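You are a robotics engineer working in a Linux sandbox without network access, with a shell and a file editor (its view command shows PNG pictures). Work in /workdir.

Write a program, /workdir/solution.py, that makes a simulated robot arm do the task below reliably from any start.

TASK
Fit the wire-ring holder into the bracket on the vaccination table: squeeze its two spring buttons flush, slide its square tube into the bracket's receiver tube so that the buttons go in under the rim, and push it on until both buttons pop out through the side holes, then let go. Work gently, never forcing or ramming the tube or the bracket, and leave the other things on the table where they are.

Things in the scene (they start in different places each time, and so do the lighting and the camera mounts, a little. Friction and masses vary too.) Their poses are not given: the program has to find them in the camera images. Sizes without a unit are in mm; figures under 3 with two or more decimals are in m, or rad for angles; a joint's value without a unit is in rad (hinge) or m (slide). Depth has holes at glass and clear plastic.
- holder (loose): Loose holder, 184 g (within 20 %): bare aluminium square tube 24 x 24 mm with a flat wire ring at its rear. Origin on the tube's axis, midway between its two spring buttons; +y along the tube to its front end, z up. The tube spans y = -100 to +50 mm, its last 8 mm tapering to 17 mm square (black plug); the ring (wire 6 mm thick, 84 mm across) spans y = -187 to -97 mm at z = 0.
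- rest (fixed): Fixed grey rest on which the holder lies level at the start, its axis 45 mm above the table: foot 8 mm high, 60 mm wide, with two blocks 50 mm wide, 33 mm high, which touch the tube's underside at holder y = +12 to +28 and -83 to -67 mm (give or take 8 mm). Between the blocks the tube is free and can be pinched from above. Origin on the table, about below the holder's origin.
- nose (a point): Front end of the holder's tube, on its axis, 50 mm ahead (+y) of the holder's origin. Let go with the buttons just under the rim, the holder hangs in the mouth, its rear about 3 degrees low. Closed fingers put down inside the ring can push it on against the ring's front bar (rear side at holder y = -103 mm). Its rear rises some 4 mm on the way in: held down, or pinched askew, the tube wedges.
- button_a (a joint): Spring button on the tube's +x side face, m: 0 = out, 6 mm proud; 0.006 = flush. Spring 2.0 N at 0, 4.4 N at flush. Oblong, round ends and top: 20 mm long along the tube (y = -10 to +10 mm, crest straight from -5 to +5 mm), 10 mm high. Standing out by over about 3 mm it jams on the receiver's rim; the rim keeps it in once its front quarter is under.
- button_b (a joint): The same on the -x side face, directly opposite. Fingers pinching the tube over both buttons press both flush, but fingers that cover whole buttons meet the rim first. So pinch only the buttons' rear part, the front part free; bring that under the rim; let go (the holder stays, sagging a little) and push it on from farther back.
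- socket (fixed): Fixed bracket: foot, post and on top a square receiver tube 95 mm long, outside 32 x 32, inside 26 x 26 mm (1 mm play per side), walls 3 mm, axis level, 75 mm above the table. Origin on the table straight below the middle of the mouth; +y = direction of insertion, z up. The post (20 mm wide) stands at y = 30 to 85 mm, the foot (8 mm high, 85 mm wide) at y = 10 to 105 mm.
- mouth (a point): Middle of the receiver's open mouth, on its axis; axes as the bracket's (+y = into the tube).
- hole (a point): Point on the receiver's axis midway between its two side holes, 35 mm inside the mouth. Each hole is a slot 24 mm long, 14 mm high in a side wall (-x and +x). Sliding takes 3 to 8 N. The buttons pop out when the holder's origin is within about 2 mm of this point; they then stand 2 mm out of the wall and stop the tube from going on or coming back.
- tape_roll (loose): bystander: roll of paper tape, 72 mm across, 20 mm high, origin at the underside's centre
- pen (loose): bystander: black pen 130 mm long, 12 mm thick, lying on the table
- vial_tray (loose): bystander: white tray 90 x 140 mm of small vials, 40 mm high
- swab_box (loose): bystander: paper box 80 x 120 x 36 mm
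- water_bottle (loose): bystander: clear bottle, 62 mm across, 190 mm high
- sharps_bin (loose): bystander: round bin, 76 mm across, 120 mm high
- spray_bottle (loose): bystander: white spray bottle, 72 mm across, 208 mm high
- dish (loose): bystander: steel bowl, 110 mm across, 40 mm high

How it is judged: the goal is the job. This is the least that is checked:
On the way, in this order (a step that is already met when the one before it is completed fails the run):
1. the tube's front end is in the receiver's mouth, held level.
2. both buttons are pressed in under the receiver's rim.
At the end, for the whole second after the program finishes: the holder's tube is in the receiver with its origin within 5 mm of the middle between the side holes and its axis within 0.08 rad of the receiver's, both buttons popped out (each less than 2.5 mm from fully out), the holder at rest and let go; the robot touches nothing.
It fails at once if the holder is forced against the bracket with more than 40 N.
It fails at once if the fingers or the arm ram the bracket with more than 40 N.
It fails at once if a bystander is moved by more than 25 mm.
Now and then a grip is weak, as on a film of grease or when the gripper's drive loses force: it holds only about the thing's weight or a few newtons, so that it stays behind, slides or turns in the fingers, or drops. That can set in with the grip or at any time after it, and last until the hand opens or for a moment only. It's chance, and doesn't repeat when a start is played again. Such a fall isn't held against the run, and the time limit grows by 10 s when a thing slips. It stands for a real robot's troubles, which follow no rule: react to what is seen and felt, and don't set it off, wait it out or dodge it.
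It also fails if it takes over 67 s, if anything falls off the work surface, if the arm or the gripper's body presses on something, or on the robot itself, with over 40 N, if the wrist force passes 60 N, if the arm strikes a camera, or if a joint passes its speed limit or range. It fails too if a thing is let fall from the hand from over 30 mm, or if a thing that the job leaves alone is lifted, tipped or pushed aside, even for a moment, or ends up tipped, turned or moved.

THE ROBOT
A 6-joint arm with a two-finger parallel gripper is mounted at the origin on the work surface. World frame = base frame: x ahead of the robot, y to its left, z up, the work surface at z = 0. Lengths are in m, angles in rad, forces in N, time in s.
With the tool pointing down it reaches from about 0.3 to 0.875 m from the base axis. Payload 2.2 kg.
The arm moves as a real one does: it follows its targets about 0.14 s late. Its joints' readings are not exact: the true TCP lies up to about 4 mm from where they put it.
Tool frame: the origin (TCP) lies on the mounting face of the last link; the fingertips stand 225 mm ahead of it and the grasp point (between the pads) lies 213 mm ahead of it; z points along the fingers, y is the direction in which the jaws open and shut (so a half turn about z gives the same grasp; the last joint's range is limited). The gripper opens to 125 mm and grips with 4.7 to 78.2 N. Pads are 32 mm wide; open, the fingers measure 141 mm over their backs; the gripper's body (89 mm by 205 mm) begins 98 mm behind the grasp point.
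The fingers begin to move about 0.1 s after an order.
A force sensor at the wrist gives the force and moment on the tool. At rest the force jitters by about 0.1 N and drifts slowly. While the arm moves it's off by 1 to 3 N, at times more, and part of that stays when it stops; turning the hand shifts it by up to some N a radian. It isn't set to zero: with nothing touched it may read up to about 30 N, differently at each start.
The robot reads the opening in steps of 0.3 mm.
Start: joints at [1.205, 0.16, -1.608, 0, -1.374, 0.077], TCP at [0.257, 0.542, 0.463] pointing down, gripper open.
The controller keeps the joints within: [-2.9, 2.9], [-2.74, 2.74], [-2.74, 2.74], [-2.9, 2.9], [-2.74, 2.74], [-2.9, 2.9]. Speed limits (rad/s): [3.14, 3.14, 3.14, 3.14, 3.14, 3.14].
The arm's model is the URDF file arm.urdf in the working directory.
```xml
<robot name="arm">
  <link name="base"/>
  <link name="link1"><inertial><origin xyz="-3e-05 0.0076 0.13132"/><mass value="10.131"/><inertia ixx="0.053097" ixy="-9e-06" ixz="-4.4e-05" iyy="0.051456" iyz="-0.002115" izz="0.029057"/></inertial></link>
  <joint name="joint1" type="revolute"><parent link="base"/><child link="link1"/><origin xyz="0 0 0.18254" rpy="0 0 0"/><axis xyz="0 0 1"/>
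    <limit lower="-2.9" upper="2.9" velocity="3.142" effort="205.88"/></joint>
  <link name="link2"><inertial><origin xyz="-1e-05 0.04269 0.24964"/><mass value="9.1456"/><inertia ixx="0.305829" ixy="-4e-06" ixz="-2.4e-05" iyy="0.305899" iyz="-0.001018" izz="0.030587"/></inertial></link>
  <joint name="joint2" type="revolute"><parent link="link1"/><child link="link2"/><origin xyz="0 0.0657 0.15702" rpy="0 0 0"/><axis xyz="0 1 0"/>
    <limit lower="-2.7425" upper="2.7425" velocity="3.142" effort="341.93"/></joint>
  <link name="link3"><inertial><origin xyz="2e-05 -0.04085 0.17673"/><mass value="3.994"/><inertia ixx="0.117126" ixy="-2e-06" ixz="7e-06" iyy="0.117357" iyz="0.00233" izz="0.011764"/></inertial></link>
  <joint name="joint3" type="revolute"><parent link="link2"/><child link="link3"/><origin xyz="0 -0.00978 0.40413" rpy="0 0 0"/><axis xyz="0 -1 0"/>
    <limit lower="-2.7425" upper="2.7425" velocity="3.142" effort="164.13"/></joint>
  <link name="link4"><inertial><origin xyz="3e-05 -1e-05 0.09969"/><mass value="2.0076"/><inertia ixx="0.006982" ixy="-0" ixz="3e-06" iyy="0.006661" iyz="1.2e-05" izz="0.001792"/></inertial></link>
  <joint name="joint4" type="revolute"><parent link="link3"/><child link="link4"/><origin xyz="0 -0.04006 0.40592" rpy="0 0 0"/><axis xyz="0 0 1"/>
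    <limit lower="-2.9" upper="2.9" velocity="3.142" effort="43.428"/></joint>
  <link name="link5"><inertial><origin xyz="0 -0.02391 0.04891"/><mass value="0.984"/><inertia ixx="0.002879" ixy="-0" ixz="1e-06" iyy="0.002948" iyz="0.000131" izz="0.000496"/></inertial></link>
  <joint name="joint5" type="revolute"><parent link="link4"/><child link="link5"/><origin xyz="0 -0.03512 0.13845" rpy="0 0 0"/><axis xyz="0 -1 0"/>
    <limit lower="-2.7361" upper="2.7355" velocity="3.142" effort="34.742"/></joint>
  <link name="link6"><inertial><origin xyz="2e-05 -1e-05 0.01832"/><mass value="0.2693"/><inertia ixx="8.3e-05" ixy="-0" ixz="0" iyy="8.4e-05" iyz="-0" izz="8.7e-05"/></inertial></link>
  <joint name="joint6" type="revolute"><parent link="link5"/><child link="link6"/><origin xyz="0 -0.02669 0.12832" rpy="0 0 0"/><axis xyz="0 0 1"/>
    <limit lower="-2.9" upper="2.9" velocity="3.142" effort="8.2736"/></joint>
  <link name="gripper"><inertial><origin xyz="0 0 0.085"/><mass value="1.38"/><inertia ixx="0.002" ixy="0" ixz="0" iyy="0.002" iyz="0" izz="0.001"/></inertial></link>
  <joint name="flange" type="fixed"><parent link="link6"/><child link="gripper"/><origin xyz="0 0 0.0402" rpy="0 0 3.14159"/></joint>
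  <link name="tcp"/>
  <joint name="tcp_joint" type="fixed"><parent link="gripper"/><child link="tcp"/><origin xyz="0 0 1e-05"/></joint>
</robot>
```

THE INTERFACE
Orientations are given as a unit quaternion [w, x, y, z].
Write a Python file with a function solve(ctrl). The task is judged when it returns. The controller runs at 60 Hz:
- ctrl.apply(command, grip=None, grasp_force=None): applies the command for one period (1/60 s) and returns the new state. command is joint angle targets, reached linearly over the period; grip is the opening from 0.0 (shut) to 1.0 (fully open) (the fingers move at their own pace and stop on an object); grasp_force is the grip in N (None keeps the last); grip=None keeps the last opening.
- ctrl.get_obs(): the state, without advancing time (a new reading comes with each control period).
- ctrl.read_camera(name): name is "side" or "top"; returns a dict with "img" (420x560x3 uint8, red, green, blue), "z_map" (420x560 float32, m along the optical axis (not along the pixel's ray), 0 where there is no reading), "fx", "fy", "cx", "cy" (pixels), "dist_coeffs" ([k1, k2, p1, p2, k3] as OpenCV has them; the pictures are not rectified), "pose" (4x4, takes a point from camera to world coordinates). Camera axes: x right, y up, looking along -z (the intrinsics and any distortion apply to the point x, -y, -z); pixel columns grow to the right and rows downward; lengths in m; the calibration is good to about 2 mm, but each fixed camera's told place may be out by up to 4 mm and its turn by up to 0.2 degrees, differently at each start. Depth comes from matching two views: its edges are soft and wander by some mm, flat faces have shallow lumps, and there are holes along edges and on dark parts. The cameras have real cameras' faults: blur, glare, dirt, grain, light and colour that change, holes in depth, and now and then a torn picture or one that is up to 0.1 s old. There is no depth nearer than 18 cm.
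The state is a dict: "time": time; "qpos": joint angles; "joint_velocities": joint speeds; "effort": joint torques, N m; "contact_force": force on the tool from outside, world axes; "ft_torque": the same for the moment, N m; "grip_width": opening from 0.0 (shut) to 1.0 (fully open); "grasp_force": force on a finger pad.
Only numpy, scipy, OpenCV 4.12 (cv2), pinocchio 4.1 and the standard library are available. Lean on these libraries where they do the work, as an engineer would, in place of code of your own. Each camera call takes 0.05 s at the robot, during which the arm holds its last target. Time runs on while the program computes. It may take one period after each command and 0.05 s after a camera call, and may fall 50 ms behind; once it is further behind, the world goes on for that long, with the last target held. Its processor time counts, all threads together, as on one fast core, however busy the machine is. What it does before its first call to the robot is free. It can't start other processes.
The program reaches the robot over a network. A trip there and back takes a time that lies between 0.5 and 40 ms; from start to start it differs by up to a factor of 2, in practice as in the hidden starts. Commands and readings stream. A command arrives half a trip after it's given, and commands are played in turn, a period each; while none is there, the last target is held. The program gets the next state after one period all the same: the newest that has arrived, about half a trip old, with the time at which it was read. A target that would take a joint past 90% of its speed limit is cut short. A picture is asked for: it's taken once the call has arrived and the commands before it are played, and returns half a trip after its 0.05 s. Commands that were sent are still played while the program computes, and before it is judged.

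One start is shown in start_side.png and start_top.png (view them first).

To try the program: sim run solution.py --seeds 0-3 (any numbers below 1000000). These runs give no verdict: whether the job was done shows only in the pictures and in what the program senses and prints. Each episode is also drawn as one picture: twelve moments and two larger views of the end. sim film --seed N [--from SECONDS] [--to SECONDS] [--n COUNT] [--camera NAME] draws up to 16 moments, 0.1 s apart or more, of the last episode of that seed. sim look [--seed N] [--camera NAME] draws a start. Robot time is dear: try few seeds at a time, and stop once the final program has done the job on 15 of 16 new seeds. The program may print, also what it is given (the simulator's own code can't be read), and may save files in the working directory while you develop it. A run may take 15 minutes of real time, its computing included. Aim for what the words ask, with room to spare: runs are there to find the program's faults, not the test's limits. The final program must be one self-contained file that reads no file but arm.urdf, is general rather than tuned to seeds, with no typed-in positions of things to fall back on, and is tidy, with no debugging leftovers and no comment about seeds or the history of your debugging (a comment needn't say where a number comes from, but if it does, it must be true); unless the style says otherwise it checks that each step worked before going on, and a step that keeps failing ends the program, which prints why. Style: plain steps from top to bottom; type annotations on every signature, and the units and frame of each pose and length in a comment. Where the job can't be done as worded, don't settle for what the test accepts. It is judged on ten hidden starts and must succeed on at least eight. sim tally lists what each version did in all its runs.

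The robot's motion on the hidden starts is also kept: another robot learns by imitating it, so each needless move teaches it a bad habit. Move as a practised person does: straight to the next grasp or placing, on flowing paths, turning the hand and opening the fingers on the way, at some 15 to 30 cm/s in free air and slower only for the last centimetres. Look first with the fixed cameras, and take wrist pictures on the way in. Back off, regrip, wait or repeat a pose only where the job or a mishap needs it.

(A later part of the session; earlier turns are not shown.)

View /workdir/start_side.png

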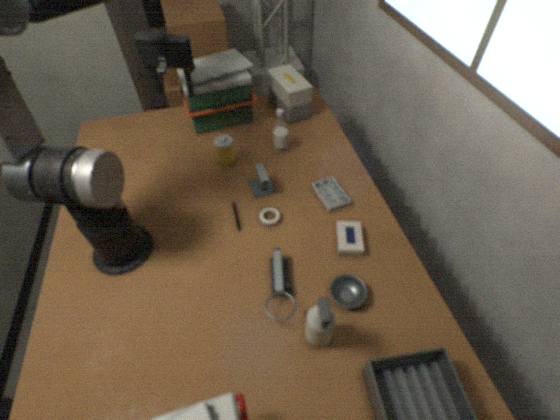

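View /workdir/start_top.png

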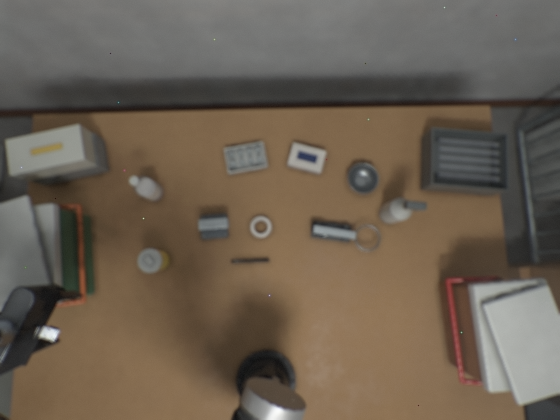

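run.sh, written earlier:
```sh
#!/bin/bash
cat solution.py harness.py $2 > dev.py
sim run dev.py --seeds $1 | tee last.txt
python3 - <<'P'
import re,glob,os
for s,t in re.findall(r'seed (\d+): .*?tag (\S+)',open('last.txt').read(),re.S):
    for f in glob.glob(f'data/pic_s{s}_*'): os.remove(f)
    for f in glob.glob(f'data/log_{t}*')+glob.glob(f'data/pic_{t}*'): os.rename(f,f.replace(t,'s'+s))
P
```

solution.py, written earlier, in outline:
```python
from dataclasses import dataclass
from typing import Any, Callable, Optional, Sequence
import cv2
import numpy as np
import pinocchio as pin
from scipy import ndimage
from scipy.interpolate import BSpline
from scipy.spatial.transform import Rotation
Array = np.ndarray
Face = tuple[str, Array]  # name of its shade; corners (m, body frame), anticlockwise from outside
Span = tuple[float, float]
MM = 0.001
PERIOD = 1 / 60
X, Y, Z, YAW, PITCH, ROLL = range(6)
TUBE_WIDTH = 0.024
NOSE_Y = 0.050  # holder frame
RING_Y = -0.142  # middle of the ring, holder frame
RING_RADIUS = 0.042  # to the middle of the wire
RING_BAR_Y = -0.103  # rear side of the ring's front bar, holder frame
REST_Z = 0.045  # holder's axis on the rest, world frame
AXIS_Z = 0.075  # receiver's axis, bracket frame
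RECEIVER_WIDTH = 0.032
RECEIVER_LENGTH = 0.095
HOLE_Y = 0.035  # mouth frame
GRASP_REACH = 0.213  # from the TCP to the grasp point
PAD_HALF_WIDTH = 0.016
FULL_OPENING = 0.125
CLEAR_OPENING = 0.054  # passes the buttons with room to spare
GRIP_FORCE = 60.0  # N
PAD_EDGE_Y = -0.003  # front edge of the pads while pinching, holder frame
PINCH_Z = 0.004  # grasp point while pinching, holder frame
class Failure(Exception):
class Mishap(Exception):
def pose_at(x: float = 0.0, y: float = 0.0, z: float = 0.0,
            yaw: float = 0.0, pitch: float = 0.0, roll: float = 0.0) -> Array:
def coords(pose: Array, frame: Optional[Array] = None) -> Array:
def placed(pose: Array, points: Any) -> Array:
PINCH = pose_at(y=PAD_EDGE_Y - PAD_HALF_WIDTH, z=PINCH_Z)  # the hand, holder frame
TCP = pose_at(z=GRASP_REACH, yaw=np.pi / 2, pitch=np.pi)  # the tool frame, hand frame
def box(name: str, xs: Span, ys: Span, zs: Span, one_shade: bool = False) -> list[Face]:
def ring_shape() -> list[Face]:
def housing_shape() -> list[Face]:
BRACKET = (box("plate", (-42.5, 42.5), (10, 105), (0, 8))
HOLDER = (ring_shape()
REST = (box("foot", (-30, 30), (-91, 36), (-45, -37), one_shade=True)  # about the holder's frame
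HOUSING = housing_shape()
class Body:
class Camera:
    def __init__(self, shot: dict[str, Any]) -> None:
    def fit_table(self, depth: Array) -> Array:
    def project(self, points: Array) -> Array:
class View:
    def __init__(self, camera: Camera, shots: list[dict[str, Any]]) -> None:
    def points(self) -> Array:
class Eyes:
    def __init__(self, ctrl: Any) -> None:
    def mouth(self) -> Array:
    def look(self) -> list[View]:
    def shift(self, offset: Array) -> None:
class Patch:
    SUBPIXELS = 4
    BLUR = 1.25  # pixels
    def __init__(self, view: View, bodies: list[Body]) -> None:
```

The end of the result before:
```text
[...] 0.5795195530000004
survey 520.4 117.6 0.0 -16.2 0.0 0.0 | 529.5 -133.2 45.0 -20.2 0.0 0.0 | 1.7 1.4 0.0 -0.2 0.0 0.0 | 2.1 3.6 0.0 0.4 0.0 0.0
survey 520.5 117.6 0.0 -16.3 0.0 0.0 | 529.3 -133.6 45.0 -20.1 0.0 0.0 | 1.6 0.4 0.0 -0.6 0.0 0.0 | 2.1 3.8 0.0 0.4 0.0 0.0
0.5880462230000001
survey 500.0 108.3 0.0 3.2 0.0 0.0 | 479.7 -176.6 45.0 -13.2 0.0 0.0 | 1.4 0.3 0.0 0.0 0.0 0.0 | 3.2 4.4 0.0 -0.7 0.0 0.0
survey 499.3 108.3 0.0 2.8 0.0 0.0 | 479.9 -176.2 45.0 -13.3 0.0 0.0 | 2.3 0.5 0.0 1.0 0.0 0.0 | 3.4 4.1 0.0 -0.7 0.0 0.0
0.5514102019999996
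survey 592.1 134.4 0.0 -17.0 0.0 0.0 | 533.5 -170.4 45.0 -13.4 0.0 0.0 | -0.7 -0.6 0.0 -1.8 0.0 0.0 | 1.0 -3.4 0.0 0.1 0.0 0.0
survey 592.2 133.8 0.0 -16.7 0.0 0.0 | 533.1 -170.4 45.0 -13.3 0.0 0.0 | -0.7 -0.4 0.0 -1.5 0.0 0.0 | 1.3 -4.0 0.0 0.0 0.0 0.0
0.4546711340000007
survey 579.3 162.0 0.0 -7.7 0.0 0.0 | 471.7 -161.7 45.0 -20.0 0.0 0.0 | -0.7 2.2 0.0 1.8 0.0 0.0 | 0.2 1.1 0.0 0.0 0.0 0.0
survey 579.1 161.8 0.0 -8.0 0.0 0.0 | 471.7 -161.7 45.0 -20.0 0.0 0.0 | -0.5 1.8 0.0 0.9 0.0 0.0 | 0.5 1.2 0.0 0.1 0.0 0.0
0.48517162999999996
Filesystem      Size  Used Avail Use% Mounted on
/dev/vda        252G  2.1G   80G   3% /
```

```bash
cd /workdir; cat > pl.py <<'E'
import solution as S,pickle,sys,numpy as np
np.set_printoptions(precision=1,suppress=True,linewidth=220,sign=' ',floatmode='fixed')
log,notes=pickle.load(open(f'data/log_s{sys.argv[1]}.pkl','rb')); t0,t1,st=float(sys.argv[2]),float(sys.argv[3]),int(sys.argv[4])
class C:
    def get_obs(s): return log[0][2]
a=S.Arm(C()); M=notes[0][2][0]@S.pose_at(z=.075); iT=np.linalg.inv(S.TCP)@np.linalg.inv(S.PINCH)
W=np.array([np.r_[o['contact_force'],o['ft_torque']] for _,_,o in log]); z=None
for i,(q,g,o) in enumerate(log):
    if not t0<=o['time']<=t1: continue
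    if z is None: z=W[i:i+6].mean(0)
    for n in notes:
        if n[1]==i: print('--',n[0])
    if i%st: continue
    A=a.tool(q)@iT; B=a.tool(o['qpos'])@iT; f,m=(W[i-1:i+2].mean(0)-z).reshape(2,3)@A[:3,:3]; m=m-np.cross([0,0,-.213],f)
    print('%.2f'%o['time'],(S.coords(A,M)*[1e3,1e3,1e3,57.3,57.3,57.3])[:5],(S.coords(B,A)*[1e3,1e3,1e3,57.3,57.3,57.3]),'F',f,'M',np.round(m*1e3).astype(int),'%.1f %.0f'%(o['grip_width']*125,o['grasp_force']))
E
./run.sh 1-2; python3 pl.py 1 9.5 25 6
```

```text
seed 1: ran (22.97 s, 0.81 s of it while the program computed)
  peaks (forces smoothed over 0.04 s; joint_speed as a share of its limit): {'wrist_N': 10.02, 'joint_speed': 0.31}
  printed:
    0.0 survey 543.5 178.9 0.0 17.9 0.0 0.0 | 499.1 -170.0 45.0 -3.1 0.0 0.0 | 0.5 -7.3 0.0 0.7 0.0 0.0 | 0.5 -6.6 0.0 0.4 0.0 0.0
    5.1 hand 0.76 -0.1 4.8 -3.0 0.0 0.0 -0.0
    8.3 see 0.67 1.1 -0.6 -3.8 -0.6 -1.5 -0.0 | 1.1 -58.6 -3.8 -0.6 -1.5 -0.0
    13.8 entered -0.0 4.1 0.0 0.1 -0.3 0.0
    14.0 see 0.74 3.0 0.7 -1.8 -1.3 -0.2 0.0 | 3.0 4.7 -1.8 -1.1 -0.3 0.0
    20.1 pushed -0.2 39.0 1.1 0.1 -0.3 0.0
    21.1 see 0.65 -3.7 4.0 -2.4 1.2 -0.5 0.0 | -3.7 39.1 -2.3 1.2 1.0 -0.0
    tag 0.38055 t 21.1
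seed 2: ran (22.09 s, 0.81 s of it while the program computed)
  peaks (forces smoothed over 0.04 s; joint_speed as a share of its limit): {'wrist_N': 10.17, 'joint_speed': 0.24}
  printed:
    0.0 survey 520.7 117.6 0.0 -16.1 0.0 0.0 | 529.6 -133.0 45.0 -20.3 0.0 0.0 | 1.3 1.2 0.0 -0.7 0.0 0.0 | 2.2 3.4 0.0 0.5 0.0 0.0
    5.0 hand 0.55 3.3 2.9 -1.5 -0.0 0.0 0.0
    7.5 see 0.80 0.4 -1.1 -2.7 -0.4 -1.2 -0.0 | 0.4 -59.1 -2.7 -0.4 -1.2 -0.0
    12.9 entered -0.6 3.4 -0.5 0.1 -0.4 0.1
    13.1 see 0.74 1.7 0.5 0.7 -1.0 -0.5 -0.0 | 1.3 3.8 0.6 -0.8 -0.7 0.0
    19.2 pushed -1.6 38.5 0.2 0.1 -0.4 0.2
    20.3 see 0.69 3.5 0.9 3.5 -1.1 -0.8 -0.0 | 3.5 35.8 3.5 -1.1 0.7 0.0
    tag 0.37662 t 20.3
seed 1 drawn, picture: /workdir/pics/film_10_1.png
seed 2 drawn, picture: /workdir/pics/film_10_2.png
2 run
9.59 [ -1.7 -54.3  -0.0   0.0   0.0] [-0.2 -1.7 -0.3  0.0 -0.0  0.0] F [ 0.0  0.1  0.1] M [-23   5  -2] 23.9 60
9.69 [ -1.7 -53.1  -0.0  -0.0   0.0] [-0.1 -1.7 -0.1  0.0 -0.0  0.0] F [ 0.1 -0.1  0.1] M [ 20  45   0] 23.9 60
9.79 [ -1.7 -51.9  -0.0  -0.0   0.0] [ 0.0 -1.7 -0.0  0.0 -0.0 -0.0] F [-0.2 -0.2  0.3] M [ 39 -53   3] 23.9 60
9.89 [ -1.7 -50.7  -0.0  -0.0   0.0] [ 0.0 -1.7 -0.0  0.0 -0.0  0.0] F [-0.3 -0.1 -0.1] M [ 19 -51  15] 23.9 60
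9.99 [ -1.7 -49.5  -0.0  -0.0   0.0] [-0.0 -1.7 -0.0  0.0 -0.0  0.0] F [-0.3 -0.1 -0.4] M [ 23 -58   4] 23.9 60
10.09 [ -1.7 -48.3  -0.0   0.0   0.0] [-0.0 -1.7 -0.0  0.0 -0.0  0.0] F [ 0.0 -0.2 -0.1] M [ 45   6   3] 23.9 60
10.19 [ -1.7 -47.0  -0.0   0.0   0.0] [-0.1 -1.9  0.0  0.0 -0.0  0.0] F [ 0.1 -0.2  0.1] M [35 32 -4] 23.9 60
10.29 [ -1.7 -45.3  -0.0   0.0   0.0] [ 0.0 -2.3 -0.0 -0.0 -0.0 -0.0] F [ 0.2 -0.6 -0.2] M [ 113   45    5] 23.9 60
10.39 [ -1.7 -43.2  -0.0   0.0   0.0] [ 0.1 -2.8  0.0 -0.0 -0.0 -0.0] F [ 0.0 -0.4 -0.1] M [ 69  15   0] 23.9 60
10.49 [ -1.7 -40.8  -0.0   0.0   0.0] [ 0.0 -3.4 -0.0 -0.0 -0.0 -0.0] F [ 0.3 -0.4 -0.1] M [73 64 -3] 23.9 60
10.59 [ -1.7 -38.3  -0.0  -0.0   0.0] [-0.0 -3.5  0.0 -0.0 -0.0  0.0] F [ 0.2 -0.2 -0.4] M [39 50 -2] 23.9 60
10.69 [ -1.7 -35.8  -0.0   0.0   0.0] [-0.1 -3.5  0.0  0.0 -0.0  0.0] F [-0.3 -0.4 -0.1] M [ 68 -35  -2] 23.9 60
10.79 [ -1.7 -33.3  -0.0  -0.0   0.0] [ 0.1 -3.5  0.0  0.0 -0.0 -0.0] F [-0.1  0.1 -0.1] M [-24 -18   0] 23.9 60
10.89 [ -1.7 -30.8  -0.0   0.0   0.0] [ 0.0 -3.5  0.0  0.0 -0.0 -0.0] F [ 0.1 -0.0 -0.0] M [  7  36   2] 23.9 60
10.99 [ -1.7 -28.3  -0.0  -0.0   0.0] [-0.0 -3.5  0.0  0.0 -0.0  0.0] F [ 0.0 -0.3 -0.1] M [56 17 -5] 23.9 60
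11.09 [ -1.7 -25.8  -0.0  -0.0   0.0] [-0.0 -3.5  0.0  0.0 -0.0  0.0] F [-0.2 -0.1  0.0] M [ 11 -37   3] 23.9 60
11.19 [ -1.7 -23.3  -0.0   0.0   0.0] [ 0.0 -3.6 -0.0  0.0 -0.0 -0.0] F [-0.1 -0.2  0.0] M [ 30 -31  -2] 23.9 60
11.29 [ -1.7 -20.8  -0.0   0.0   0.0] [ 0.1 -3.6  0.0  0.0 -0.0 -0.0] F [-0.1 -0.1 -0.1] M [ 9 -9  5] 23.9 60
11.39 [ -1.7 -18.3  -0.0   0.0   0.0] [ 0.0 -3.6  0.0  0.0 -0.0 -0.0] F [ 0.2 -0.3 -0.3] M [49 59 -2] 23.9 60
11.49 [ -1.7 -15.8  -0.0  -0.0   0.0] [-0.0 -3.5  0.0  0.0 -0.0  0.0] F [ 0.1 -0.5 -0.4] M [ 106   18    0] 23.9 60
11.59 [ -1.7 -13.6  -0.0  -0.0   0.0] [-0.0 -3.2  0.0  0.0 -0.0  0.0] F [-0.2 -0.1 -0.2] M [ 13 -47  -2] 23.9 60
11.69 [ -1.7 -11.8  -0.0   0.0   0.0] [-0.0 -2.7  0.0  0.0 -0.0  0.0] F [-0.3 -0.3 -0.4] M [ 71 -60   1] 23.9 60
11.79 [ -1.7 -10.4  -0.0  -0.0   0.0] [ 0.0 -2.2 -0.0  0.0 -0.0 -0.0] F [-0.1 -0.0 -0.4] M [ 9 -9  0] 23.9 60
11.89 [-1.7 -9.2 -0.0  0.0  0.0] [ 0.1 -1.8  0.0  0.0 -0.0 -0.0] F [-0.2 -0.1  0.0] M [ 25 -39  12] 23.9 60
11.99 [-1.7 -8.3 -0.0 -0.0  0.0] [ 0.1 -1.5  0.0  0.0 -0.0 -0.0] F [-0.0 -0.6 -0.2] M [139  -2  -6] 23.9 60
12.09 [-1.7 -7.5 -0.0  0.0  0.0] [ 0.0 -1.2  0.0  0.0 -0.0 -0.0] F [ 0.0 -0.3 -0.3] M [ 65  17   3] 23.9 60
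12.19 [-1.7 -6.8 -0.0  0.0  0.0] [ 0.0 -1.1  0.0 -0.0 -0.0 -0.0] F [-0.1 -0.1 -0.0] M [ 32 -14  -2] 23.9 60
12.29 [-1.7 -6.1  0.0 -0.0  0.0] [ 0.0 -1.1  0.0 -0.0 -0.0 -0.0] F [-0.0 -0.2 -0.1] M [42 -6  4] 23.9 60
12.39 [-1.7 -5.4 -0.0  0.0  0.0] [ 0.0 -1.0 -0.0 -0.0 -0.0 -0.0] F [-0.2 -0.4 -0.0] M [ 71 -35  -2] 23.9 60
12.49 [-1.7 -4.7 -0.0  0.0  0.0] [ 0.0 -1.0  0.0 -0.0 -0.0 -0.0] F [-0.2 -0.1  0.2] M [ 30 -45   4] 23.9 60
12.59 [-1.7 -4.0 -0.0  0.0  0.0] [ 0.0 -1.0  0.0 -0.0 -0.0 -0.0] F [-0.0  0.0  0.2] M [-7  4  0] 23.9 60
12.69 [-1.7 -3.3 -0.0  0.0  0.0] [ 0.0 -1.0  0.0 -0.0 -0.0 -0.0] F [-0.2  0.0  0.4] M [  3 -35   7] 23.9 60
12.79 [-1.7 -2.6 -0.0 -0.0  0.0] [ 0.0 -1.0  0.0  0.0 -0.0 -0.0] F [-0.3  0.0  0.1] M [ -1 -50   6] 23.9 60
12.89 [-1.7 -1.9 -0.0 -0.0  0.0] [ 0.0 -1.0  0.0  0.0 -0.0 -0.0] F [ 0.0 -0.1 -0.0] M [ 18   7   5] 23.9 60
12.99 [-1.7 -1.2 -0.0 -0.0  0.0] [ 0.0 -1.0  0.0  0.0 -0.0 -0.0] F [-0.0 -0.3  0.1] M [59 -2  1] 23.9 60
13.09 [-1.7 -0.5 -0.0 -0.0  0.0] [-0.0 -1.0  0.0  0.0 -0.0  0.0] F [-0.0  0.1  0.0] M [-19   8  -1] 23.9 60
13.19 [-1.7  0.2 -0.0 -0.0  0.0] [-0.0 -1.0  0.0  0.0 -0.0  0.0] F [-0.2 -0.1  0.1] M [  5 -29   7] 23.9 60
13.29 [-1.7  0.9 -0.0  0.0  0.0] [-0.0 -1.5  0.0  0.0 -0.0  0.0] F [-0.0 -1.9 -0.1] M [-51 -13  26] 23.9 61
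13.39 [-1.7  1.6 -0.0  0.0  0.0] [-0.0 -2.1  0.0  0.0 -0.1  0.0] F [ 0.1 -3.6 -0.4] M [-114  -30   53] 23.9 62
13.49 [-1.7  2.3 -0.0  0.0  0.0] [-0.0 -2.8  0.0  0.0 -0.2  0.0] F [ 0.1 -5.9 -0.5] M [-212  -44   70] 23.9 63
13.59 [-1.7  2.8 -0.0  0.0  0.0] [-0.0 -3.3  0.0  0.0 -0.2  0.0] F [ 0.3 -7.6 -0.7] M [-257  -24   75] 23.9 64
13.69 [-1.7  3.3 -0.0  0.0  0.0] [-0.0 -3.7  0.0  0.1 -0.3  0.0] F [ 0.3 -8.6 -0.9] M [-306  -28   69] 23.9 64
-- entered
13.79 [-1.7  3.0 -0.0  0.0  0.0] [-0.0 -3.4  0.0  0.1 -0.3  0.0] F [ 0.4 -9.4 -1.1] M [-347  -16   66] 23.9 65
13.89 [-1.7 -0.7 -0.0  0.0  0.0] [-0.0  0.3  0.0  0.1 -0.3  0.0] F [ 0.4 -9.2 -1.1] M [-341  -16   56] 23.9 65
13.99 [-1.7 -0.7 -0.0  0.0  0.0] [-0.0  0.2  0.0  0.1 -0.2  0.0] F [ 0.4 -4.0 -0.3] M [-133  -17   47] 23.9 62
-- see 0.74
14.67 [-1.7 -0.7 -0.0  0.0  0.0] [-0.0  0.2 -0.0  0.0  0.0 -0.0] F [ 0.3 -3.3  0.3] M [-119  -80   31] 23.9 62
14.77 [-1.7 -0.7  0.0  0.0  0.0] [ 0.0  1.6  0.1 -0.1  0.2 -0.0] F [ 0.1  0.3  1.7] M [-35   7   4] 38.7 0
14.87 [-1.7 -1.7  1.6  0.0  0.0] [-0.3  2.3 -1.6 -0.1  0.2  0.0] F [-0.3 -0.4  1.7] M [ 11 -27  13] 52.1 0
14.97 [-1.7 -6.1  7.8  0.0  0.0] [-0.1  6.5 -7.5 -0.0  0.2 -0.0] F [ 0.2  0.4  1.4] M [-63   9   6] 53.6 0
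15.07 [ -1.6 -16.1  18.2   0.0   0.0] [ -1.7  13.3 -14.5   0.0   0.2   0.2] F [-0.4  0.8  0.7] M [-115  -43    8] 53.9 0
15.17 [ -1.6 -30.9  27.5   0.0   0.0] [ -0.6  19.8 -14.1   0.1   0.1   0.1] F [-0.4  0.6  0.9] M [-75 -62   7] 53.9 0
15.27 [ -1.6 -47.9  32.5   0.0   0.0] [ 1.0 23.5 -8.1  0.1  0.0 -0.1] F [ 0.0  1.3  2.2] M [-248   -1   10] 53.9 0
15.37 [ -1.6 -65.5  34.2   0.0   0.0] [ 1.4 24.5 -2.8 -0.0  0.0 -0.2] F [ 0.4 -0.6  2.6] M [ 122   90    0] 53.6 0
15.47 [ -1.6 -83.3  34.5   0.0  -0.0] [ 0.6 24.6 -0.4 -0.1  0.0 -0.1] F [-0.8 -0.2  2.0] M [   6 -135    2] 35.0 0
15.57 [  -1.6 -101.0   33.7    0.0   -0.0] [ 0.5 24.5  1.5 -0.1  0.0 -0.1] F [-0.5  0.3  1.6] M [-84 -97   5] 9.0 0
15.67 [  -1.6 -116.4   25.6    0.0    0.0] [ 0.4 22.0  9.2 -0.1 -0.0 -0.1] F [-0.3  0.5  1.5] M [-125  -63    0] 1.2 0
15.77 [  -1.6 -121.1    9.1    0.0    0.0] [ 0.7  9.9 21.5 -0.2 -0.1 -0.1] F [ 0.1 -0.7  2.5] M [  3  36   4] 0.3 0
15.87 [  -1.6 -116.2   -4.1    0.0   -0.0] [ 1.4 -4.3 21.1 -0.2 -0.1 -0.1] F [-0.2 -1.9  2.3] M [208 -64   3] 0.3 0
15.97 [  -1.6 -109.5   -7.7    0.0   -0.0] [-0.5 -9.7  8.7 -0.2 -0.0  0.1] F [ 0.0 -1.3  0.8] M [176 -14   5] 0.3 0
16.07 [  -1.6 -107.7   -8.0    0.0   -0.0] [-2.4 -5.0  0.6 -0.1  0.0  0.3] F [-1.1  0.0 -0.3] M [  23 -184    2] 0.3 0
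16.17 [  -1.6 -107.7   -8.0    0.0   -0.0] [ 0.1 -0.8  0.4  0.1 -0.0  0.0] F [ 0.1  0.7  2.1] M [-126  -10    2] 0.3 0
16.27 [  -1.6 -107.7   -8.0    0.0   -0.0] [ 0.3  0.2  0.2  0.1 -0.0  0.0] F [-0.3  0.2  1.6] M [-54 -50   1] 0.3 0
16.37 [  -1.6 -107.7   -8.0    0.0   -0.0] [ 0.3  0.1  0.2  0.1 -0.0  0.0] F [-0.3 -0.2  1.8] M [  2 -51   1] 0.3 0
16.47 [  -1.6 -107.1   -7.9    0.0   -0.0] [ 0.3 -0.4  0.1  0.0 -0.0 -0.0] F [-0.2 -0.1  1.7] M [ -1 -43   0] 0.3 0
16.57 [  -1.6 -105.7   -7.8    0.0    0.0] [ 0.1 -1.8 -0.1 -0.0 -0.0 -0.0] F [-0.3 -0.2  1.7] M [ -3 -66   6] 0.3 0
16.67 [  -1.6 -104.2   -7.6    0.0   -0.0] [ 0.1 -2.4 -0.2 -0.0 -0.0 -0.0] F [-0.3 -0.2  1.9] M [  5 -56   5] 0.3 0
16.77 [  -1.6 -102.7   -7.4    0.0    0.0] [ 0.1 -2.4 -0.2 -0.0 -0.0 -0.0] F [-0.3 -0.1  1.8] M [ -7 -52   4] 0.3 0
16.87 [  -1.6 -101.1   -7.2    0.0   -0.0] [ 0.2 -2.3 -0.2 -0.0 -0.0 -0.0] F [-0.0 -0.1  1.6] M [ 3 -6  3] 0.3 0
16.97 [ -1.6 -99.2  -7.0   0.0  -0.0] [ 0.2 -2.6 -0.3 -0.0 -0.0 -0.0] F [-0.4 -0.3  2.0] M [ 35 -65   6] 0.3 0
17.07 [ -1.6 -97.1  -6.7   0.0  -0.0] [ 0.3 -3.5 -0.3  0.0 -0.1 -0.0] F [-0.3 -2.5  1.4] M [-95 -36  11] 0.3 1
17.17 [ -1.6 -94.6  -6.4   0.0  -0.0] [ 0.3 -4.6 -0.4 -0.0 -0.1 -0.1] F [-0.1 -3.9  1.3] M [-195   31   15] 0.3 2
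17.27 [ -1.6 -92.1  -6.1   0.0  -0.0] [ 0.5 -4.6 -0.3 -0.0 -0.1 -0.1] F [-0.3 -4.2  1.2] M [-131  -11   22] 0.3 2
17.37 [ -1.6 -89.6  -5.8   0.0  -0.0] [ 0.4 -4.4 -0.3  0.0 -0.1 -0.1] F [-0.2 -4.2  0.8] M [-123  -16   22] 0.3 2
17.47 [ -1.6 -87.1  -5.5   0.0  -0.0] [ 0.3 -4.1 -0.3  0.0 -0.1 -0.0] F [ 0.0 -4.0  1.5] M [-159   37   12] 0.3 2
17.57 [ -1.6 -84.6  -5.2   0.0   0.0] [ 0.2 -3.8 -0.3  0.0 -0.0 -0.0] F [-0.1 -3.8  1.3] M [-197    2   12] 0.3 2
17.67 [ -1.6 -82.1  -4.9   0.0  -0.0] [ 0.1 -3.7 -0.4  0.0 -0.0 -0.0] F [-0.4 -3.8  1.4] M [-165  -62   16] 0.3 2
17.77 [ -1.6 -79.9  -4.7   0.0  -0.0] [ 0.0 -3.2 -0.4  0.0 -0.0 -0.0] F [-0.2 -3.3  1.5] M [-219  -15   15] 0.3 2
17.87 [ -1.6 -78.1  -4.5   0.0  -0.0] [-0.0 -2.5 -0.3  0.0  0.0  0.0] F [ 0.3 -3.4  1.7] M [-175   92   12] 0.3 2
17.97 [ -1.6 -76.8  -4.3   0.0  -0.0] [-0.0 -2.0 -0.2  0.0  0.0  0.0] F [-0.2 -3.3  1.4] M [-175    0   19] 0.3 2
18.07 [ -1.6 -75.7  -4.2   0.0  -0.0] [ 0.0 -1.6 -0.2  0.0  0.0 -0.0] F [-0.1 -3.3  1.6] M [-179   24   13] 0.3 2
18.17 [ -1.6 -74.8  -4.1   0.0  -0.0] [-0.0 -1.3 -0.1  0.0  0.0  0.0] F [-0.2 -3.4  1.7] M [-124   -1   18] 0.3 2
18.27 [ -1.6 -74.1  -4.0   0.0  -0.0] [-0.0 -0.6 -0.2 -0.0  0.1  0.0] F [ 0.0 -1.5  2.0] M [ 29  28   2] 0.3 0
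18.37 [ -1.6 -73.4  -3.9   0.0  -0.0] [-0.0  0.5 -0.3 -0.0  0.1  0.0] F [-0.1 -0.1  1.8] M [ 15 -13   2] 0.3 0
18.47 [ -1.6 -72.7  -3.8   0.0  -0.0] [ 0.0  0.3 -0.2 -0.0  0.1 -0.0] F [-0.3 -0.2  1.9] M [ 13 -56   8] 0.3 0
18.57 [ -1.6 -72.0  -3.7   0.0  -0.0] [ 0.0 -0.0 -0.2 -0.0  0.1 -0.0] F [-0.3 -0.2  1.8] M [ 13 -52   6] 0.3 0
18.67 [ -1.6 -71.3  -3.6   0.0  -0.0] [ 0.1 -0.5 -0.2 -0.0  0.1 -0.0] F [-0.1 -0.3  1.7] M [ 43 -16  -3] 0.3 0
18.77 [ -1.6 -70.6  -3.5   0.0  -0.0] [-0.0 -0.7 -0.1 -0.0  0.0  0.0] F [-0.2 -0.2  1.8] M [ 20 -32  -4] 0.3 0
18.87 [ -1.6 -69.9  -3.5   0.0  -0.0] [-0.1 -0.8 -0.1 -0.0  0.0  0.0] F [-0.0 -0.3  1.9] M [ 53   6   3] 0.3 0
18.97 [ -1.6 -69.2  -3.4   0.0  -0.0] [ 0.0 -0.9 -0.1 -0.0  0.0 -0.0] F [-0.1 -0.4  1.6] M [ 53 -17   7] 0.3 0
19.07 [ -1.6 -68.5  -3.3   0.0  -0.0] [ 0.0 -0.9 -0.1 -0.0  0.0 -0.0] F [-0.1 -0.5  1.6] M [ 79 -18  17] 0.3 0
19.17 [ -1.6 -67.8  -3.2   0.0  -0.0] [ 0.1 -1.0 -0.1 -0.0  0.0 -0.0] F [-0.3 -0.6  1.6] M [ 96 -65   4] 0.3 0
19.27 [ -1.6 -67.1  -3.1   0.0  -0.0] [-0.1 -1.0 -0.1 -0.0  0.0  0.0] F [ 0.0 -0.5  1.7] M [ 84   9   4] 0.3 0
19.37 [ -1.6 -66.4  -3.0   0.0  -0.0] [-0.0 -1.2 -0.1  0.0 -0.0  0.0] F [ 0.0 -1.1  1.6] M [ 31  24  11] 0.3 0
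19.47 [ -1.6 -65.7  -3.0   0.0  -0.0] [ 0.0 -1.6 -0.1  0.0 -0.1 -0.0] F [-0.1 -2.2  1.6] M [28 -4  9] 0.3 1
19.57 [ -1.6 -65.0  -2.9   0.0  -0.0] [ 0.0 -1.9 -0.1  0.0 -0.1 -0.0] F [-0.1 -3.2  1.3] M [-47   6  19] 0.3 1
19.67 [ -1.6 -64.3  -2.8   0.0  -0.0] [-0.0 -2.3 -0.1  0.0 -0.1  0.0] F [-0.3 -4.6  1.1] M [-141  -57   19] 0.3 2
19.77 [ -1.6 -63.6  -2.7   0.0  -0.0] [-0.1 -2.6 -0.1  0.0 -0.1  0.0] F [-0.3 -6.3  0.9] M [-175  -36   26] 0.3 3
19.87 [ -1.6 -62.9  -2.6   0.0  -0.0] [-0.1 -3.1 -0.1  0.0 -0.2  0.0] F [-0.3 -7.4  0.8] M [-246  -27   24] 0.3 3
19.97 [ -1.6 -62.2  -2.5   0.0  -0.0] [-0.1 -3.6 -0.0  0.1 -0.2  0.0] F [-0.3 -8.3  0.8] M [-316  -38   33] 0.3 4
20.07 [ -1.6 -61.5  -2.5   0.0  -0.0] [-0.1 -4.1  0.0  0.1 -0.3  0.0] F [-0.5 -9.3  0.7] M [-359  -71   37] 0.3 4
-- pushed
20.17 [ -1.6 -65.8  -2.5   0.0  -0.0] [-0.1  0.5  0.1  0.1 -0.3  0.0] F [-0.4 -9.6  0.6] M [-404  -46   40] 0.3 5
20.27 [ -1.6 -67.3  -2.3   0.0  -0.0] [-0.3  1.5 -0.1  0.1 -0.2  0.0] F [-0.0 -5.7  0.6] M [-243  -25   24] 0.3 3
20.37 [ -1.6 -72.5   2.0   0.0  -0.0] [-0.7  6.1 -4.5  0.2 -0.1  0.0] F [ 0.4 -3.6  0.7] M [-166   22    7] 0.3 2
20.47 [ -1.6 -76.9  14.1   0.0  -0.0] [ -2.6   9.0 -15.7   0.1   0.1   0.3] F [ 0.2  0.4 -0.7] M [-81  38   2] 0.3 0
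20.57 [ -1.6 -79.2  28.9   0.0  -0.0] [ -2.6   6.1 -21.6   0.0   0.1   0.3] F [-0.7 -0.8  0.5] M [ 108 -116    5] 0.3 0
20.67 [ -1.6 -80.3  43.8   0.0  -0.0] [ -0.2   3.4 -21.1  -0.0   0.1   0.0] F [-0.3 -0.3  1.8] M [  7 -90   8] 0.3 0
20.77 [ -1.6 -80.7  57.4   0.0  -0.0] [  0.6   1.7 -19.0  -0.0   0.1  -0.1] F [-0.2 -0.4  1.6] M [ 34 -32   5] 0.3 0
20.87 [ -1.6 -80.8  65.4   0.0  -0.0] [  0.7   0.7 -12.9  -0.0   0.0  -0.1] F [-0.9 -0.7  1.9] M [ 110 -165    0] 0.3 0
20.97 [ -1.6 -80.8  67.5   0.0  -0.0] [ 1.2  0.3 -4.5  0.0  0.0 -0.2] F [-0.0 -0.3  2.6] M [ 35 -13   7] 0.3 0
21.07 [ -1.6 -80.8  67.5   0.0  -0.0] [ 0.8  0.2 -0.6  0.0  0.0 -0.1] F [-0.1 -0.2  2.3] M [ 28 -24  -1] 0.3 0
```

View /workdir/pics/film_10_1.png

```bash
cd /workdir; python3 pl.py 2 5.5 8.2 6;  python3 pl.py 2 8.5 19.5 10
```

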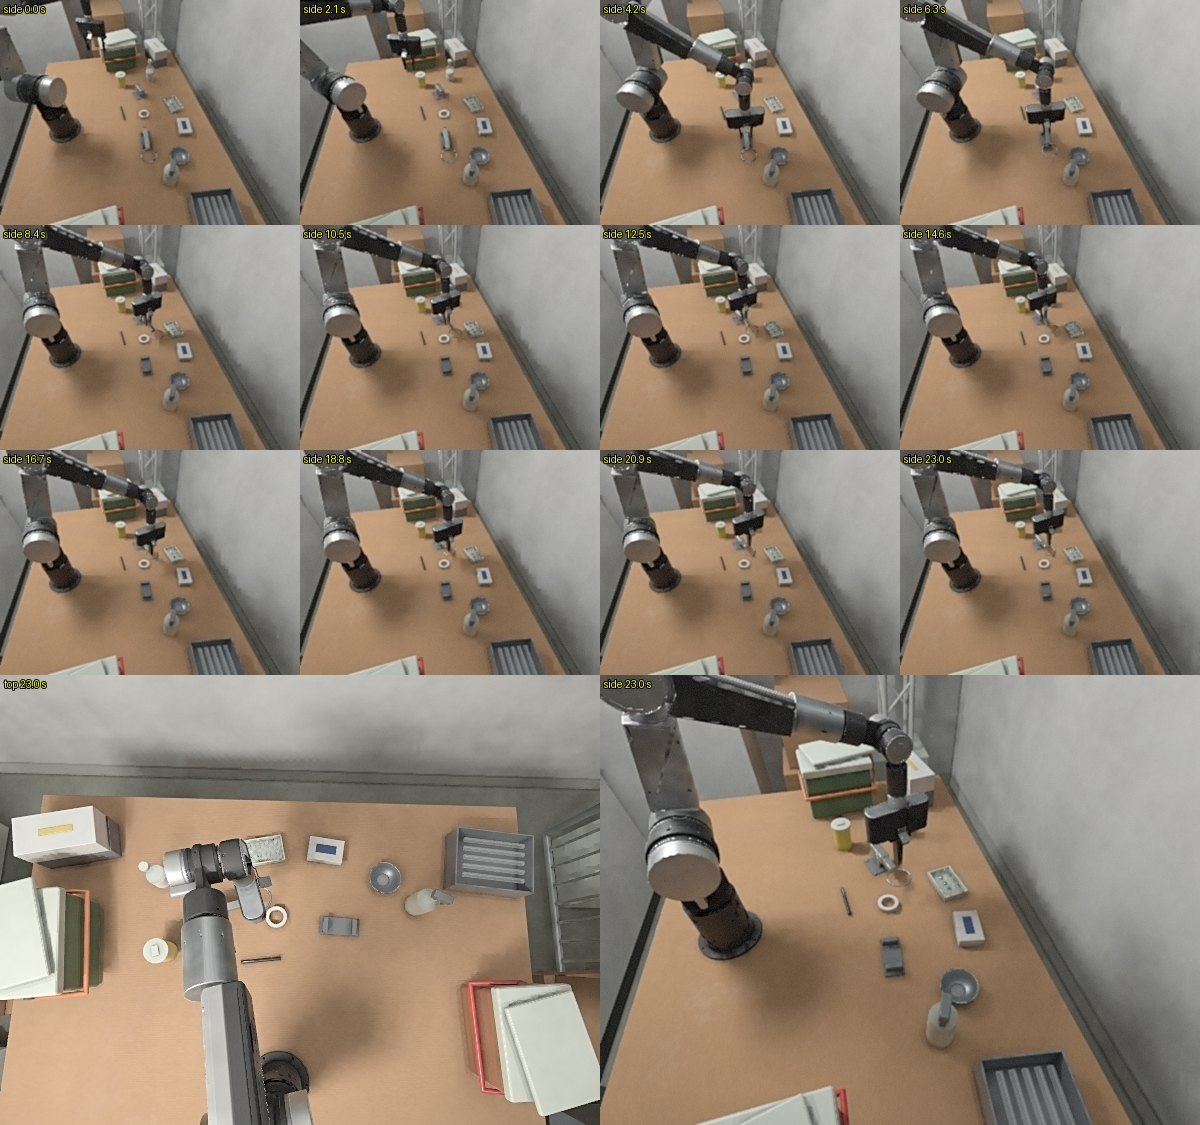

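```text
5.55 [  74.5 -241.0  -30.0   -4.2    0.0] [-0.2  0.5 -0.3  0.0  0.0  0.0] F [ 0.1 -0.0  0.3] M [ 14  -1 -10] 23.9 60
5.65 [  74.5 -241.0  -29.9   -4.2    0.0] [-0.2  0.3 -0.4  0.0  0.0  0.0] F [ 0.2 -0.1 -0.2] M [  9  21   7] 23.9 60
5.75 [  74.5 -241.0  -28.6   -4.2   -0.0] [-0.2  0.1 -1.7  0.0  0.0  0.0] F [ 0.3 -0.3 -0.8] M [20 62 -5] 23.9 60
5.85 [  74.5 -240.8  -23.2   -4.2    0.0] [-0.0 -0.1 -6.5 -0.0  0.0 -0.0] F [ 0.4 -0.5 -1.3] M [58 75 -3] 23.9 60
5.95 [  74.1 -239.1  -11.9   -4.2    0.0] [ -1.0  -2.0 -14.9  -0.0  -0.0   0.1] F [ 0.0 -0.4 -2.1] M [40  2 -3] 23.9 60
6.05 [  69.4 -228.9   -0.2   -4.1    0.0] [  2.9 -12.0 -18.3  -0.2  -0.0   0.3] F [-0.8 -1.4 -1.7] M [ 116 -113   -1] 23.9 60
6.15 [  59.7 -212.5    3.3   -3.8    0.0] [ 13.7 -21.3  -8.1  -0.6   0.0  -0.1] F [ 0.7 -1.9 -0.3] M [167 101 -11] 23.9 60
6.25 [  49.0 -195.8    3.9   -3.3    0.0] [ 20.4 -22.5   0.7  -0.8   0.1  -0.5] F [ 2.2 -1.4  1.1] M [ 228  278    2] 23.9 60
6.35 [  38.2 -179.1    3.7   -2.6    0.0] [ 18.0 -22.6   1.7  -0.9   0.1  -0.2] F [-0.7  0.7 -1.3] M [-207  -46  -10] 23.9 60
6.45 [  28.0 -162.0    3.1   -1.9    0.0] [ 16.4 -23.1   2.3  -0.9   0.0  -0.1] F [ 0.7  0.1 -0.7] M [-73 165  -5] 23.9 60
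6.55 [  18.7 -144.5    2.3   -1.2    0.0] [ 14.3 -24.0   2.8  -0.9   0.0  -0.0] F [ 1.2 -0.3 -1.2] M [-20 305  -5] 23.9 60
6.65 [  10.5 -126.4    1.6   -0.6   -0.0] [ 12.5 -24.9   2.9  -0.8   0.0  -0.0] F [-0.2 -1.3 -1.7] M [197 -12  -4] 23.9 60
6.75 [   3.9 -107.7    0.9   -0.2    0.0] [ 10.3 -25.8   2.9  -0.6   0.0  -0.0] F [ 1.1  0.3 -1.3] M [-147  290   -8] 23.9 60
6.85 [ -0.6 -89.4   0.3  -0.0   0.0] [  7.4 -25.7   2.7  -0.3   0.0  -0.0] F [ 0.6 -0.1 -0.5] M [-45 181  -6] 23.9 60
6.95 [ -2.8 -74.3   0.1  -0.0   0.0] [  4.1 -22.4   2.5  -0.0   0.0  -0.0] F [ 0.3  0.2 -0.6] M [-54 111   1] 23.9 60
7.05 [ -3.4 -65.0   0.0   0.0   0.0] [  0.2 -15.7   1.7   0.1   0.0   0.0] F [-0.6  0.9 -1.2] M [-169  -18   -6] 23.9 60
7.15 [ -3.5 -61.3   0.0  -0.0   0.0] [-0.9 -7.6  1.1  0.2  0.0  0.0] F [ 0.7  1.1 -0.7] M [-176  199   -9] 23.9 60
7.25 [ -3.5 -60.6   0.0   0.0   0.0] [-0.4 -2.2  0.7  0.1  0.0 -0.0] F [ 0.1  0.3 -0.7] M [-35  24 -10] 23.9 60
7.35 [ -3.5 -60.6  -0.0  -0.0   0.0] [-0.5 -0.7  0.2  0.0  0.0  0.0] F [-0.1  0.0 -1.1] M [-43   9  -3] 23.9 60
7.45 [ -3.5 -60.6  -0.0  -0.0   0.0] [-0.3 -0.6 -0.0 -0.1  0.0  0.0] F [ 0.1 -0.3 -1.0] M [-19  53  -7] 23.9 60
-- see 0.80
8.06 [ -3.5 -60.6  -0.0  -0.0   0.0] [-0.1  0.0 -0.0 -0.0  0.0  0.0] F [ 0.1 -0.2 -0.9] M [-31  34  -4] 23.9 60
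8.16 [ -3.5 -60.5  -0.0  -0.0   0.0] [-0.0 -0.2 -0.0 -0.0  0.0  0.0] F [ 0.1 -0.2 -1.0] M [-25  43  -8] 23.9 60
8.56 [ -3.5 -55.8  -0.0   0.0   0.0] [ 0.0 -1.6 -0.0  0.0  0.0 -0.0] F [-0.0  0.0 -0.0] M [ 3 -8 -4] 23.9 60
8.72 [ -3.5 -53.8  -0.0   0.0  -0.0] [ 0.1 -1.6 -0.0  0.0  0.0 -0.0] F [ 0.1  0.0 -0.2] M [-6 18 -1] 23.9 60
8.89 [ -3.5 -51.8  -0.0   0.0  -0.0] [ 0.1 -1.6 -0.0  0.0  0.0 -0.0] F [-0.1  0.0  0.2] M [-11  -7  -1] 23.9 60
9.06 [ -3.5 -49.8  -0.0   0.0   0.0] [ 0.2 -1.6 -0.0 -0.0  0.0 -0.0] F [-0.2 -0.0  0.3] M [  1 -33   4] 23.9 60
9.22 [ -3.5 -47.8  -0.0   0.0   0.0] [ 0.2 -1.6 -0.0 -0.0  0.0 -0.0] F [-0.0  0.0 -0.2] M [-1 -2 -2] 23.9 60
9.39 [ -3.5 -45.8  -0.0   0.0  -0.0] [ 0.3 -1.7  0.0  0.0  0.0 -0.0] F [-0.2  0.1  0.3] M [-16 -51  -3] 23.9 60
9.56 [ -3.5 -43.1  -0.0   0.0   0.0] [-0.1 -2.5 -0.1  0.0 -0.0  0.0] F [-0.6 -0.8  0.2] M [41 -9 23] 23.9 60
9.72 [ -3.5 -39.3  -0.0   0.0   0.0] [-0.4 -3.5 -0.2  0.0 -0.0  0.0] F [-0.9 -0.5  0.3] M [  6  69  62] 23.9 60
9.89 [ -3.5 -35.1  -0.0   0.0   0.0] [-0.3 -3.7 -0.2  0.0 -0.0  0.0] F [-1.6 -0.5 -0.1] M [-5  9 80] 23.9 60
10.06 [ -3.5 -31.0  -0.0   0.0   0.0] [-0.3 -3.7 -0.1  0.0 -0.0  0.0] F [-1.7 -0.4  0.4] M [-37   9  86] 23.9 60
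10.22 [ -3.5 -26.8  -0.0   0.0   0.0] [-0.2 -3.7 -0.1  0.0 -0.0  0.0] F [-1.9 -0.8  0.1] M [ 35  22  88] 23.9 60
10.39 [ -3.5 -22.6  -0.0   0.0   0.0] [-0.2 -3.7 -0.1  0.0 -0.0  0.0] F [-2.2 -0.7  0.2] M [-10 -12  96] 23.9 60
10.56 [ -3.6 -18.5  -0.0   0.0   0.0] [-0.1 -3.6 -0.1  0.0 -0.0  0.0] F [-2.1 -0.6  0.0] M [-36  22  95] 23.9 60
10.72 [ -3.6 -14.3  -0.0   0.0   0.0] [-0.1 -3.6 -0.1  0.0 -0.0  0.0] F [-1.9 -0.2  0.2] M [-140   84  100] 23.9 60
10.89 [ -3.6 -10.8  -0.0   0.0   0.0] [-0.0 -3.0 -0.0  0.0 -0.0  0.0] F [-2.2 -0.8  0.4] M [-6 20 93] 23.9 60
11.06 [-3.6 -8.3 -0.0  0.0  0.0] [ 0.0 -2.1 -0.0  0.0  0.0 -0.0] F [-1.9 -0.7  0.4] M [-26  62  84] 23.9 60
11.22 [-3.7 -6.5 -0.0  0.0  0.0] [-0.0 -1.6 -0.1 -0.0 -0.0  0.0] F [-2.1 -0.8  0.5] M [-28  66  74] 23.9 60
11.39 [-3.7 -5.2 -0.0  0.0  0.0] [-0.0 -1.1 -0.1 -0.0 -0.0  0.0] F [-2.2 -0.9  0.3] M [  3  28  50] 23.9 60
11.56 [-3.8 -4.1 -0.0 -0.0  0.0] [-0.0 -1.0 -0.0 -0.0 -0.0  0.0] F [-2.1 -0.9  0.3] M [-3 47 42] 23.9 60
11.72 [-3.8 -2.9 -0.0 -0.0  0.0] [ 0.0 -1.0 -0.0 -0.0  0.0  0.0] F [-2.1 -0.7  0.3] M [-41  53  38] 23.9 60
11.89 [-3.8 -1.7 -0.0 -0.0  0.0] [ 0.0 -1.0 -0.0 -0.0  0.0  0.0] F [-1.9 -0.7  0.4] M [-32  83  38] 23.9 60
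12.06 [-3.9 -0.6 -0.0 -0.0  0.0] [ 0.0 -1.0  0.0 -0.0  0.0 -0.0] F [-1.9 -0.7  0.2] M [-40  84  38] 23.9 60
12.22 [-3.9  0.6 -0.0 -0.0  0.0] [ 0.1 -1.0  0.0 -0.0  0.0 -0.0] F [-1.6 -0.7  0.1] M [-22 125  32] 23.9 60
12.39 [-3.9  1.8 -0.0 -0.0  0.0] [ 0.1 -1.2  0.0  0.0 -0.0 -0.0] F [-1.6 -1.6  0.5] M [-96  54  54] 23.9 61
12.56 [-3.9  2.9 -0.0 -0.0  0.0] [-0.0 -2.3 -0.1  0.0 -0.1  0.0] F [-1.0 -4.5  0.6] M [-177   45   86] 23.9 62
12.72 [-3.9  3.9 -0.0  0.0  0.0] [-0.1 -3.1 -0.3  0.1 -0.3  0.0] F [-0.4 -7.3  0.7] M [-259   21  108] 23.9 63
12.89 [-3.9  4.6 -0.0  0.0  0.0] [-0.1 -3.8 -0.4  0.1 -0.3  0.1] F [-0.3 -8.8  0.7] M [-336  -36  108] 23.9 64
-- entered
13.06 [-3.9  0.5 -0.0  0.0 -0.0] [-0.2  0.3 -0.5  0.1 -0.4  0.1] F [-0.3 -8.4  0.1] M [-326  -17   96] 23.9 64
-- see 0.74
13.74 [-3.9  0.5 -0.0  0.0  0.0] [-0.0  0.2  0.1  0.0 -0.0  0.0] F [-1.5 -3.8  0.5] M [-125   11  100] 23.9 62
13.91 [-3.9  0.2  0.4  0.0 -0.0] [ 2.2  2.7  0.8 -0.1  0.3 -0.3] F [ 0.3  0.8  2.9] M [-139    5   10] 48.3 0
14.07 [-3.9 -6.2  9.4  0.0 -0.0] [ 1.8  8.1 -7.3 -0.0  0.3 -0.3] F [ 0.4  1.1  1.9] M [-166   62    8] 53.9 0
14.24 [ -3.9 -27.0  26.2   0.0  -0.0] [  0.0  18.9 -13.8   0.0   0.1  -0.0] F [-0.8  1.1  1.5] M [-176 -148   11] 53.9 0
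14.41 [ -3.9 -55.5  33.7   0.0   0.0] [ 1.5 25.0 -4.8  0.0  0.2 -0.2] F [ 0.4  0.3  2.8] M [-49  76   6] 53.9 0
14.57 [ -3.8 -85.1  34.5   0.0  -0.0] [ 0.8 25.1 -0.2 -0.1  0.1 -0.1] F [-1.0  0.8  2.6] M [-199 -215    8] 30.7 0
14.74 [  -3.8 -113.3   27.9    0.0   -0.0] [ 0.4 23.4  6.9 -0.1  0.0 -0.1] F [-0.3  0.5  3.1] M [-124  -83    8] 1.5 0
14.91 [  -3.8 -118.5    1.4    0.0   -0.0] [ 1.5  3.6 23.6 -0.2  0.0 -0.2] F [-0.5 -1.3  3.9] M [  84 -149   10] 0.3 0
15.07 [  -3.8 -107.8   -7.8    0.0   -0.0] [ -1.4 -10.0   6.7  -0.2  -0.1   0.2] F [-0.9 -1.0  1.0] M [  96 -174    7] 0.3 0
15.24 [  -3.8 -106.5   -8.0    0.0   -0.0] [-1.6 -2.3 -0.8  0.0 -0.1  0.2] F [-0.5  0.8  1.9] M [-131 -103   10] 0.3 0
15.41 [  -3.8 -106.5   -8.0    0.0   -0.0] [-0.4 -0.1 -0.2  0.1 -0.0  0.0] F [ 0.1  0.4  2.7] M [-88  -4   6] 0.3 0
15.57 [  -3.8 -105.8   -7.9    0.0   -0.0] [-0.2 -0.8 -0.1  0.0 -0.0  0.0] F [-0.3  0.2  2.5] M [-79 -63  12] 0.3 0
15.74 [  -3.8 -103.3   -7.6    0.0   -0.0] [ 0.2 -2.2  0.0 -0.0 -0.0 -0.0] F [-0.2  0.2  2.5] M [-78 -49   0] 0.3 0
15.91 [  -3.8 -100.8   -7.3    0.0   -0.0] [ 0.4 -2.0 -0.1 -0.0  0.0 -0.1] F [-0.3  0.5  2.5] M [-132  -58   10] 0.3 0
16.07 [ -3.8 -98.0  -7.0   0.0  -0.0] [ 0.6 -2.2 -0.2  0.0  0.0 -0.1] F [-0.4  0.3  2.5] M [ -85 -107    7] 0.3 0
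16.24 [ -3.8 -94.3  -6.5   0.0  -0.0] [-0.1 -4.1 -0.5  0.0 -0.1  0.0] F [ 0.4 -4.1  2.3] M [-187  -19   10] 0.3 2
16.41 [ -3.8 -90.2  -6.0   0.0  -0.0] [-1.0 -5.6 -0.9  0.0 -0.2  0.1] F [-0.1 -6.4  2.6] M [-286    0   28] 0.3 3
16.57 [ -3.8 -86.0  -5.5   0.0  -0.0] [-0.8 -5.5 -0.8  0.0 -0.2  0.1] F [-0.2 -6.1  2.9] M [-259  -19   29] 0.3 3
16.74 [ -3.8 -81.8  -5.0   0.0  -0.0] [-0.7 -5.3 -0.8  0.0 -0.2  0.1] F [-0.5 -6.0  2.7] M [-165 -100   12] 0.3 3
16.91 [ -3.8 -78.0  -4.6   0.0  -0.0] [-0.6 -4.8 -0.8  0.0 -0.1  0.1] F [-0.4 -5.2  3.0] M [-155  -60   13] 0.3 2
17.07 [ -3.8 -75.3  -4.3   0.0  -0.0] [-0.3 -3.1 -0.6  0.0 -0.1  0.0] F [-0.2 -3.4  2.0] M [-283  -12   17] 0.3 2
17.24 [ -3.8 -73.5  -4.0   0.0  -0.0] [-0.0 -1.8 -0.3  0.0 -0.0  0.0] F [-0.4 -3.3  2.0] M [-249  -67    7] 0.3 2
17.41 [ -3.8 -72.2  -3.9   0.0  -0.0] [ 0.3  0.3  0.0 -0.0  0.2 -0.0] F [-0.3  0.9  2.0] M [-152  -70   -3] 0.3 0
17.57 [ -3.8 -71.0  -3.7   0.0   0.0] [ 0.2  0.4  0.1 -0.0  0.2 -0.0] F [-0.0  0.2  2.0] M [-69  -5   2] 0.3 0
17.74 [ -3.8 -69.8  -3.6   0.0  -0.0] [-0.0 -0.4 -0.1 -0.0  0.1 -0.0] F [-0.1 -0.1  2.0] M [ -6 -21   0] 0.3 0
17.91 [ -3.8 -68.7  -3.5   0.0  -0.0] [ 0.0 -0.7 -0.1 -0.0  0.0 -0.0] F [-0.3 -0.0  2.1] M [-24 -69   9] 0.3 0
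18.07 [ -3.8 -67.5  -3.3   0.0  -0.0] [ 0.0 -0.9 -0.1 -0.0  0.0 -0.0] F [-0.1  0.1  2.3] M [-45 -23   2] 0.3 0
18.24 [ -3.8 -66.3  -3.2   0.0  -0.0] [ 0.0 -0.9 -0.1 -0.0  0.0  0.0] F [ 0.0  0.3  2.5] M [-94   0   5] 0.3 0
18.41 [ -3.8 -65.2  -3.0   0.0   0.0] [-0.1 -1.3 -0.2  0.0 -0.0  0.0] F [-0.2 -0.5  2.4] M [-110  -62    8] 0.3 0
18.57 [ -3.8 -64.0  -2.9   0.0   0.0] [-0.3 -1.7 -0.3  0.0 -0.1  0.0] F [-0.2 -2.0  2.0] M [-196  -77    7] 0.3 1
18.74 [ -3.8 -62.8  -2.8   0.0  -0.0] [-0.4 -2.3 -0.4  0.0 -0.1  0.1] F [-0.1 -4.2  2.1] M [-292  -62   11] 0.3 2
18.91 [ -3.9 -61.7  -2.6   0.0   0.0] [-0.6 -3.0 -0.5  0.0 -0.2  0.1] F [-0.0 -6.4  1.8] M [-373  -65   19] 0.3 3
19.07 [ -3.9 -60.5  -2.5   0.0  -0.0] [-0.9 -3.8 -0.7  0.1 -0.3  0.1] F [-0.1 -8.2  1.8] M [-415 -101   27] 0.3 4
-- pushed
19.24 [ -3.9 -62.0  -2.4   0.0  -0.0] [-1.1 -2.1 -0.8  0.1 -0.4  0.2] F [ 0.0 -9.9  2.0] M [-491 -100   26] 0.3 5
19.41 [ -3.8 -65.8  -2.2   0.0  -0.0] [-0.5  1.4 -0.6  0.1 -0.3  0.1] F [-0.4 -5.7  0.3] M [-332  -43   30] 0.3 3
```

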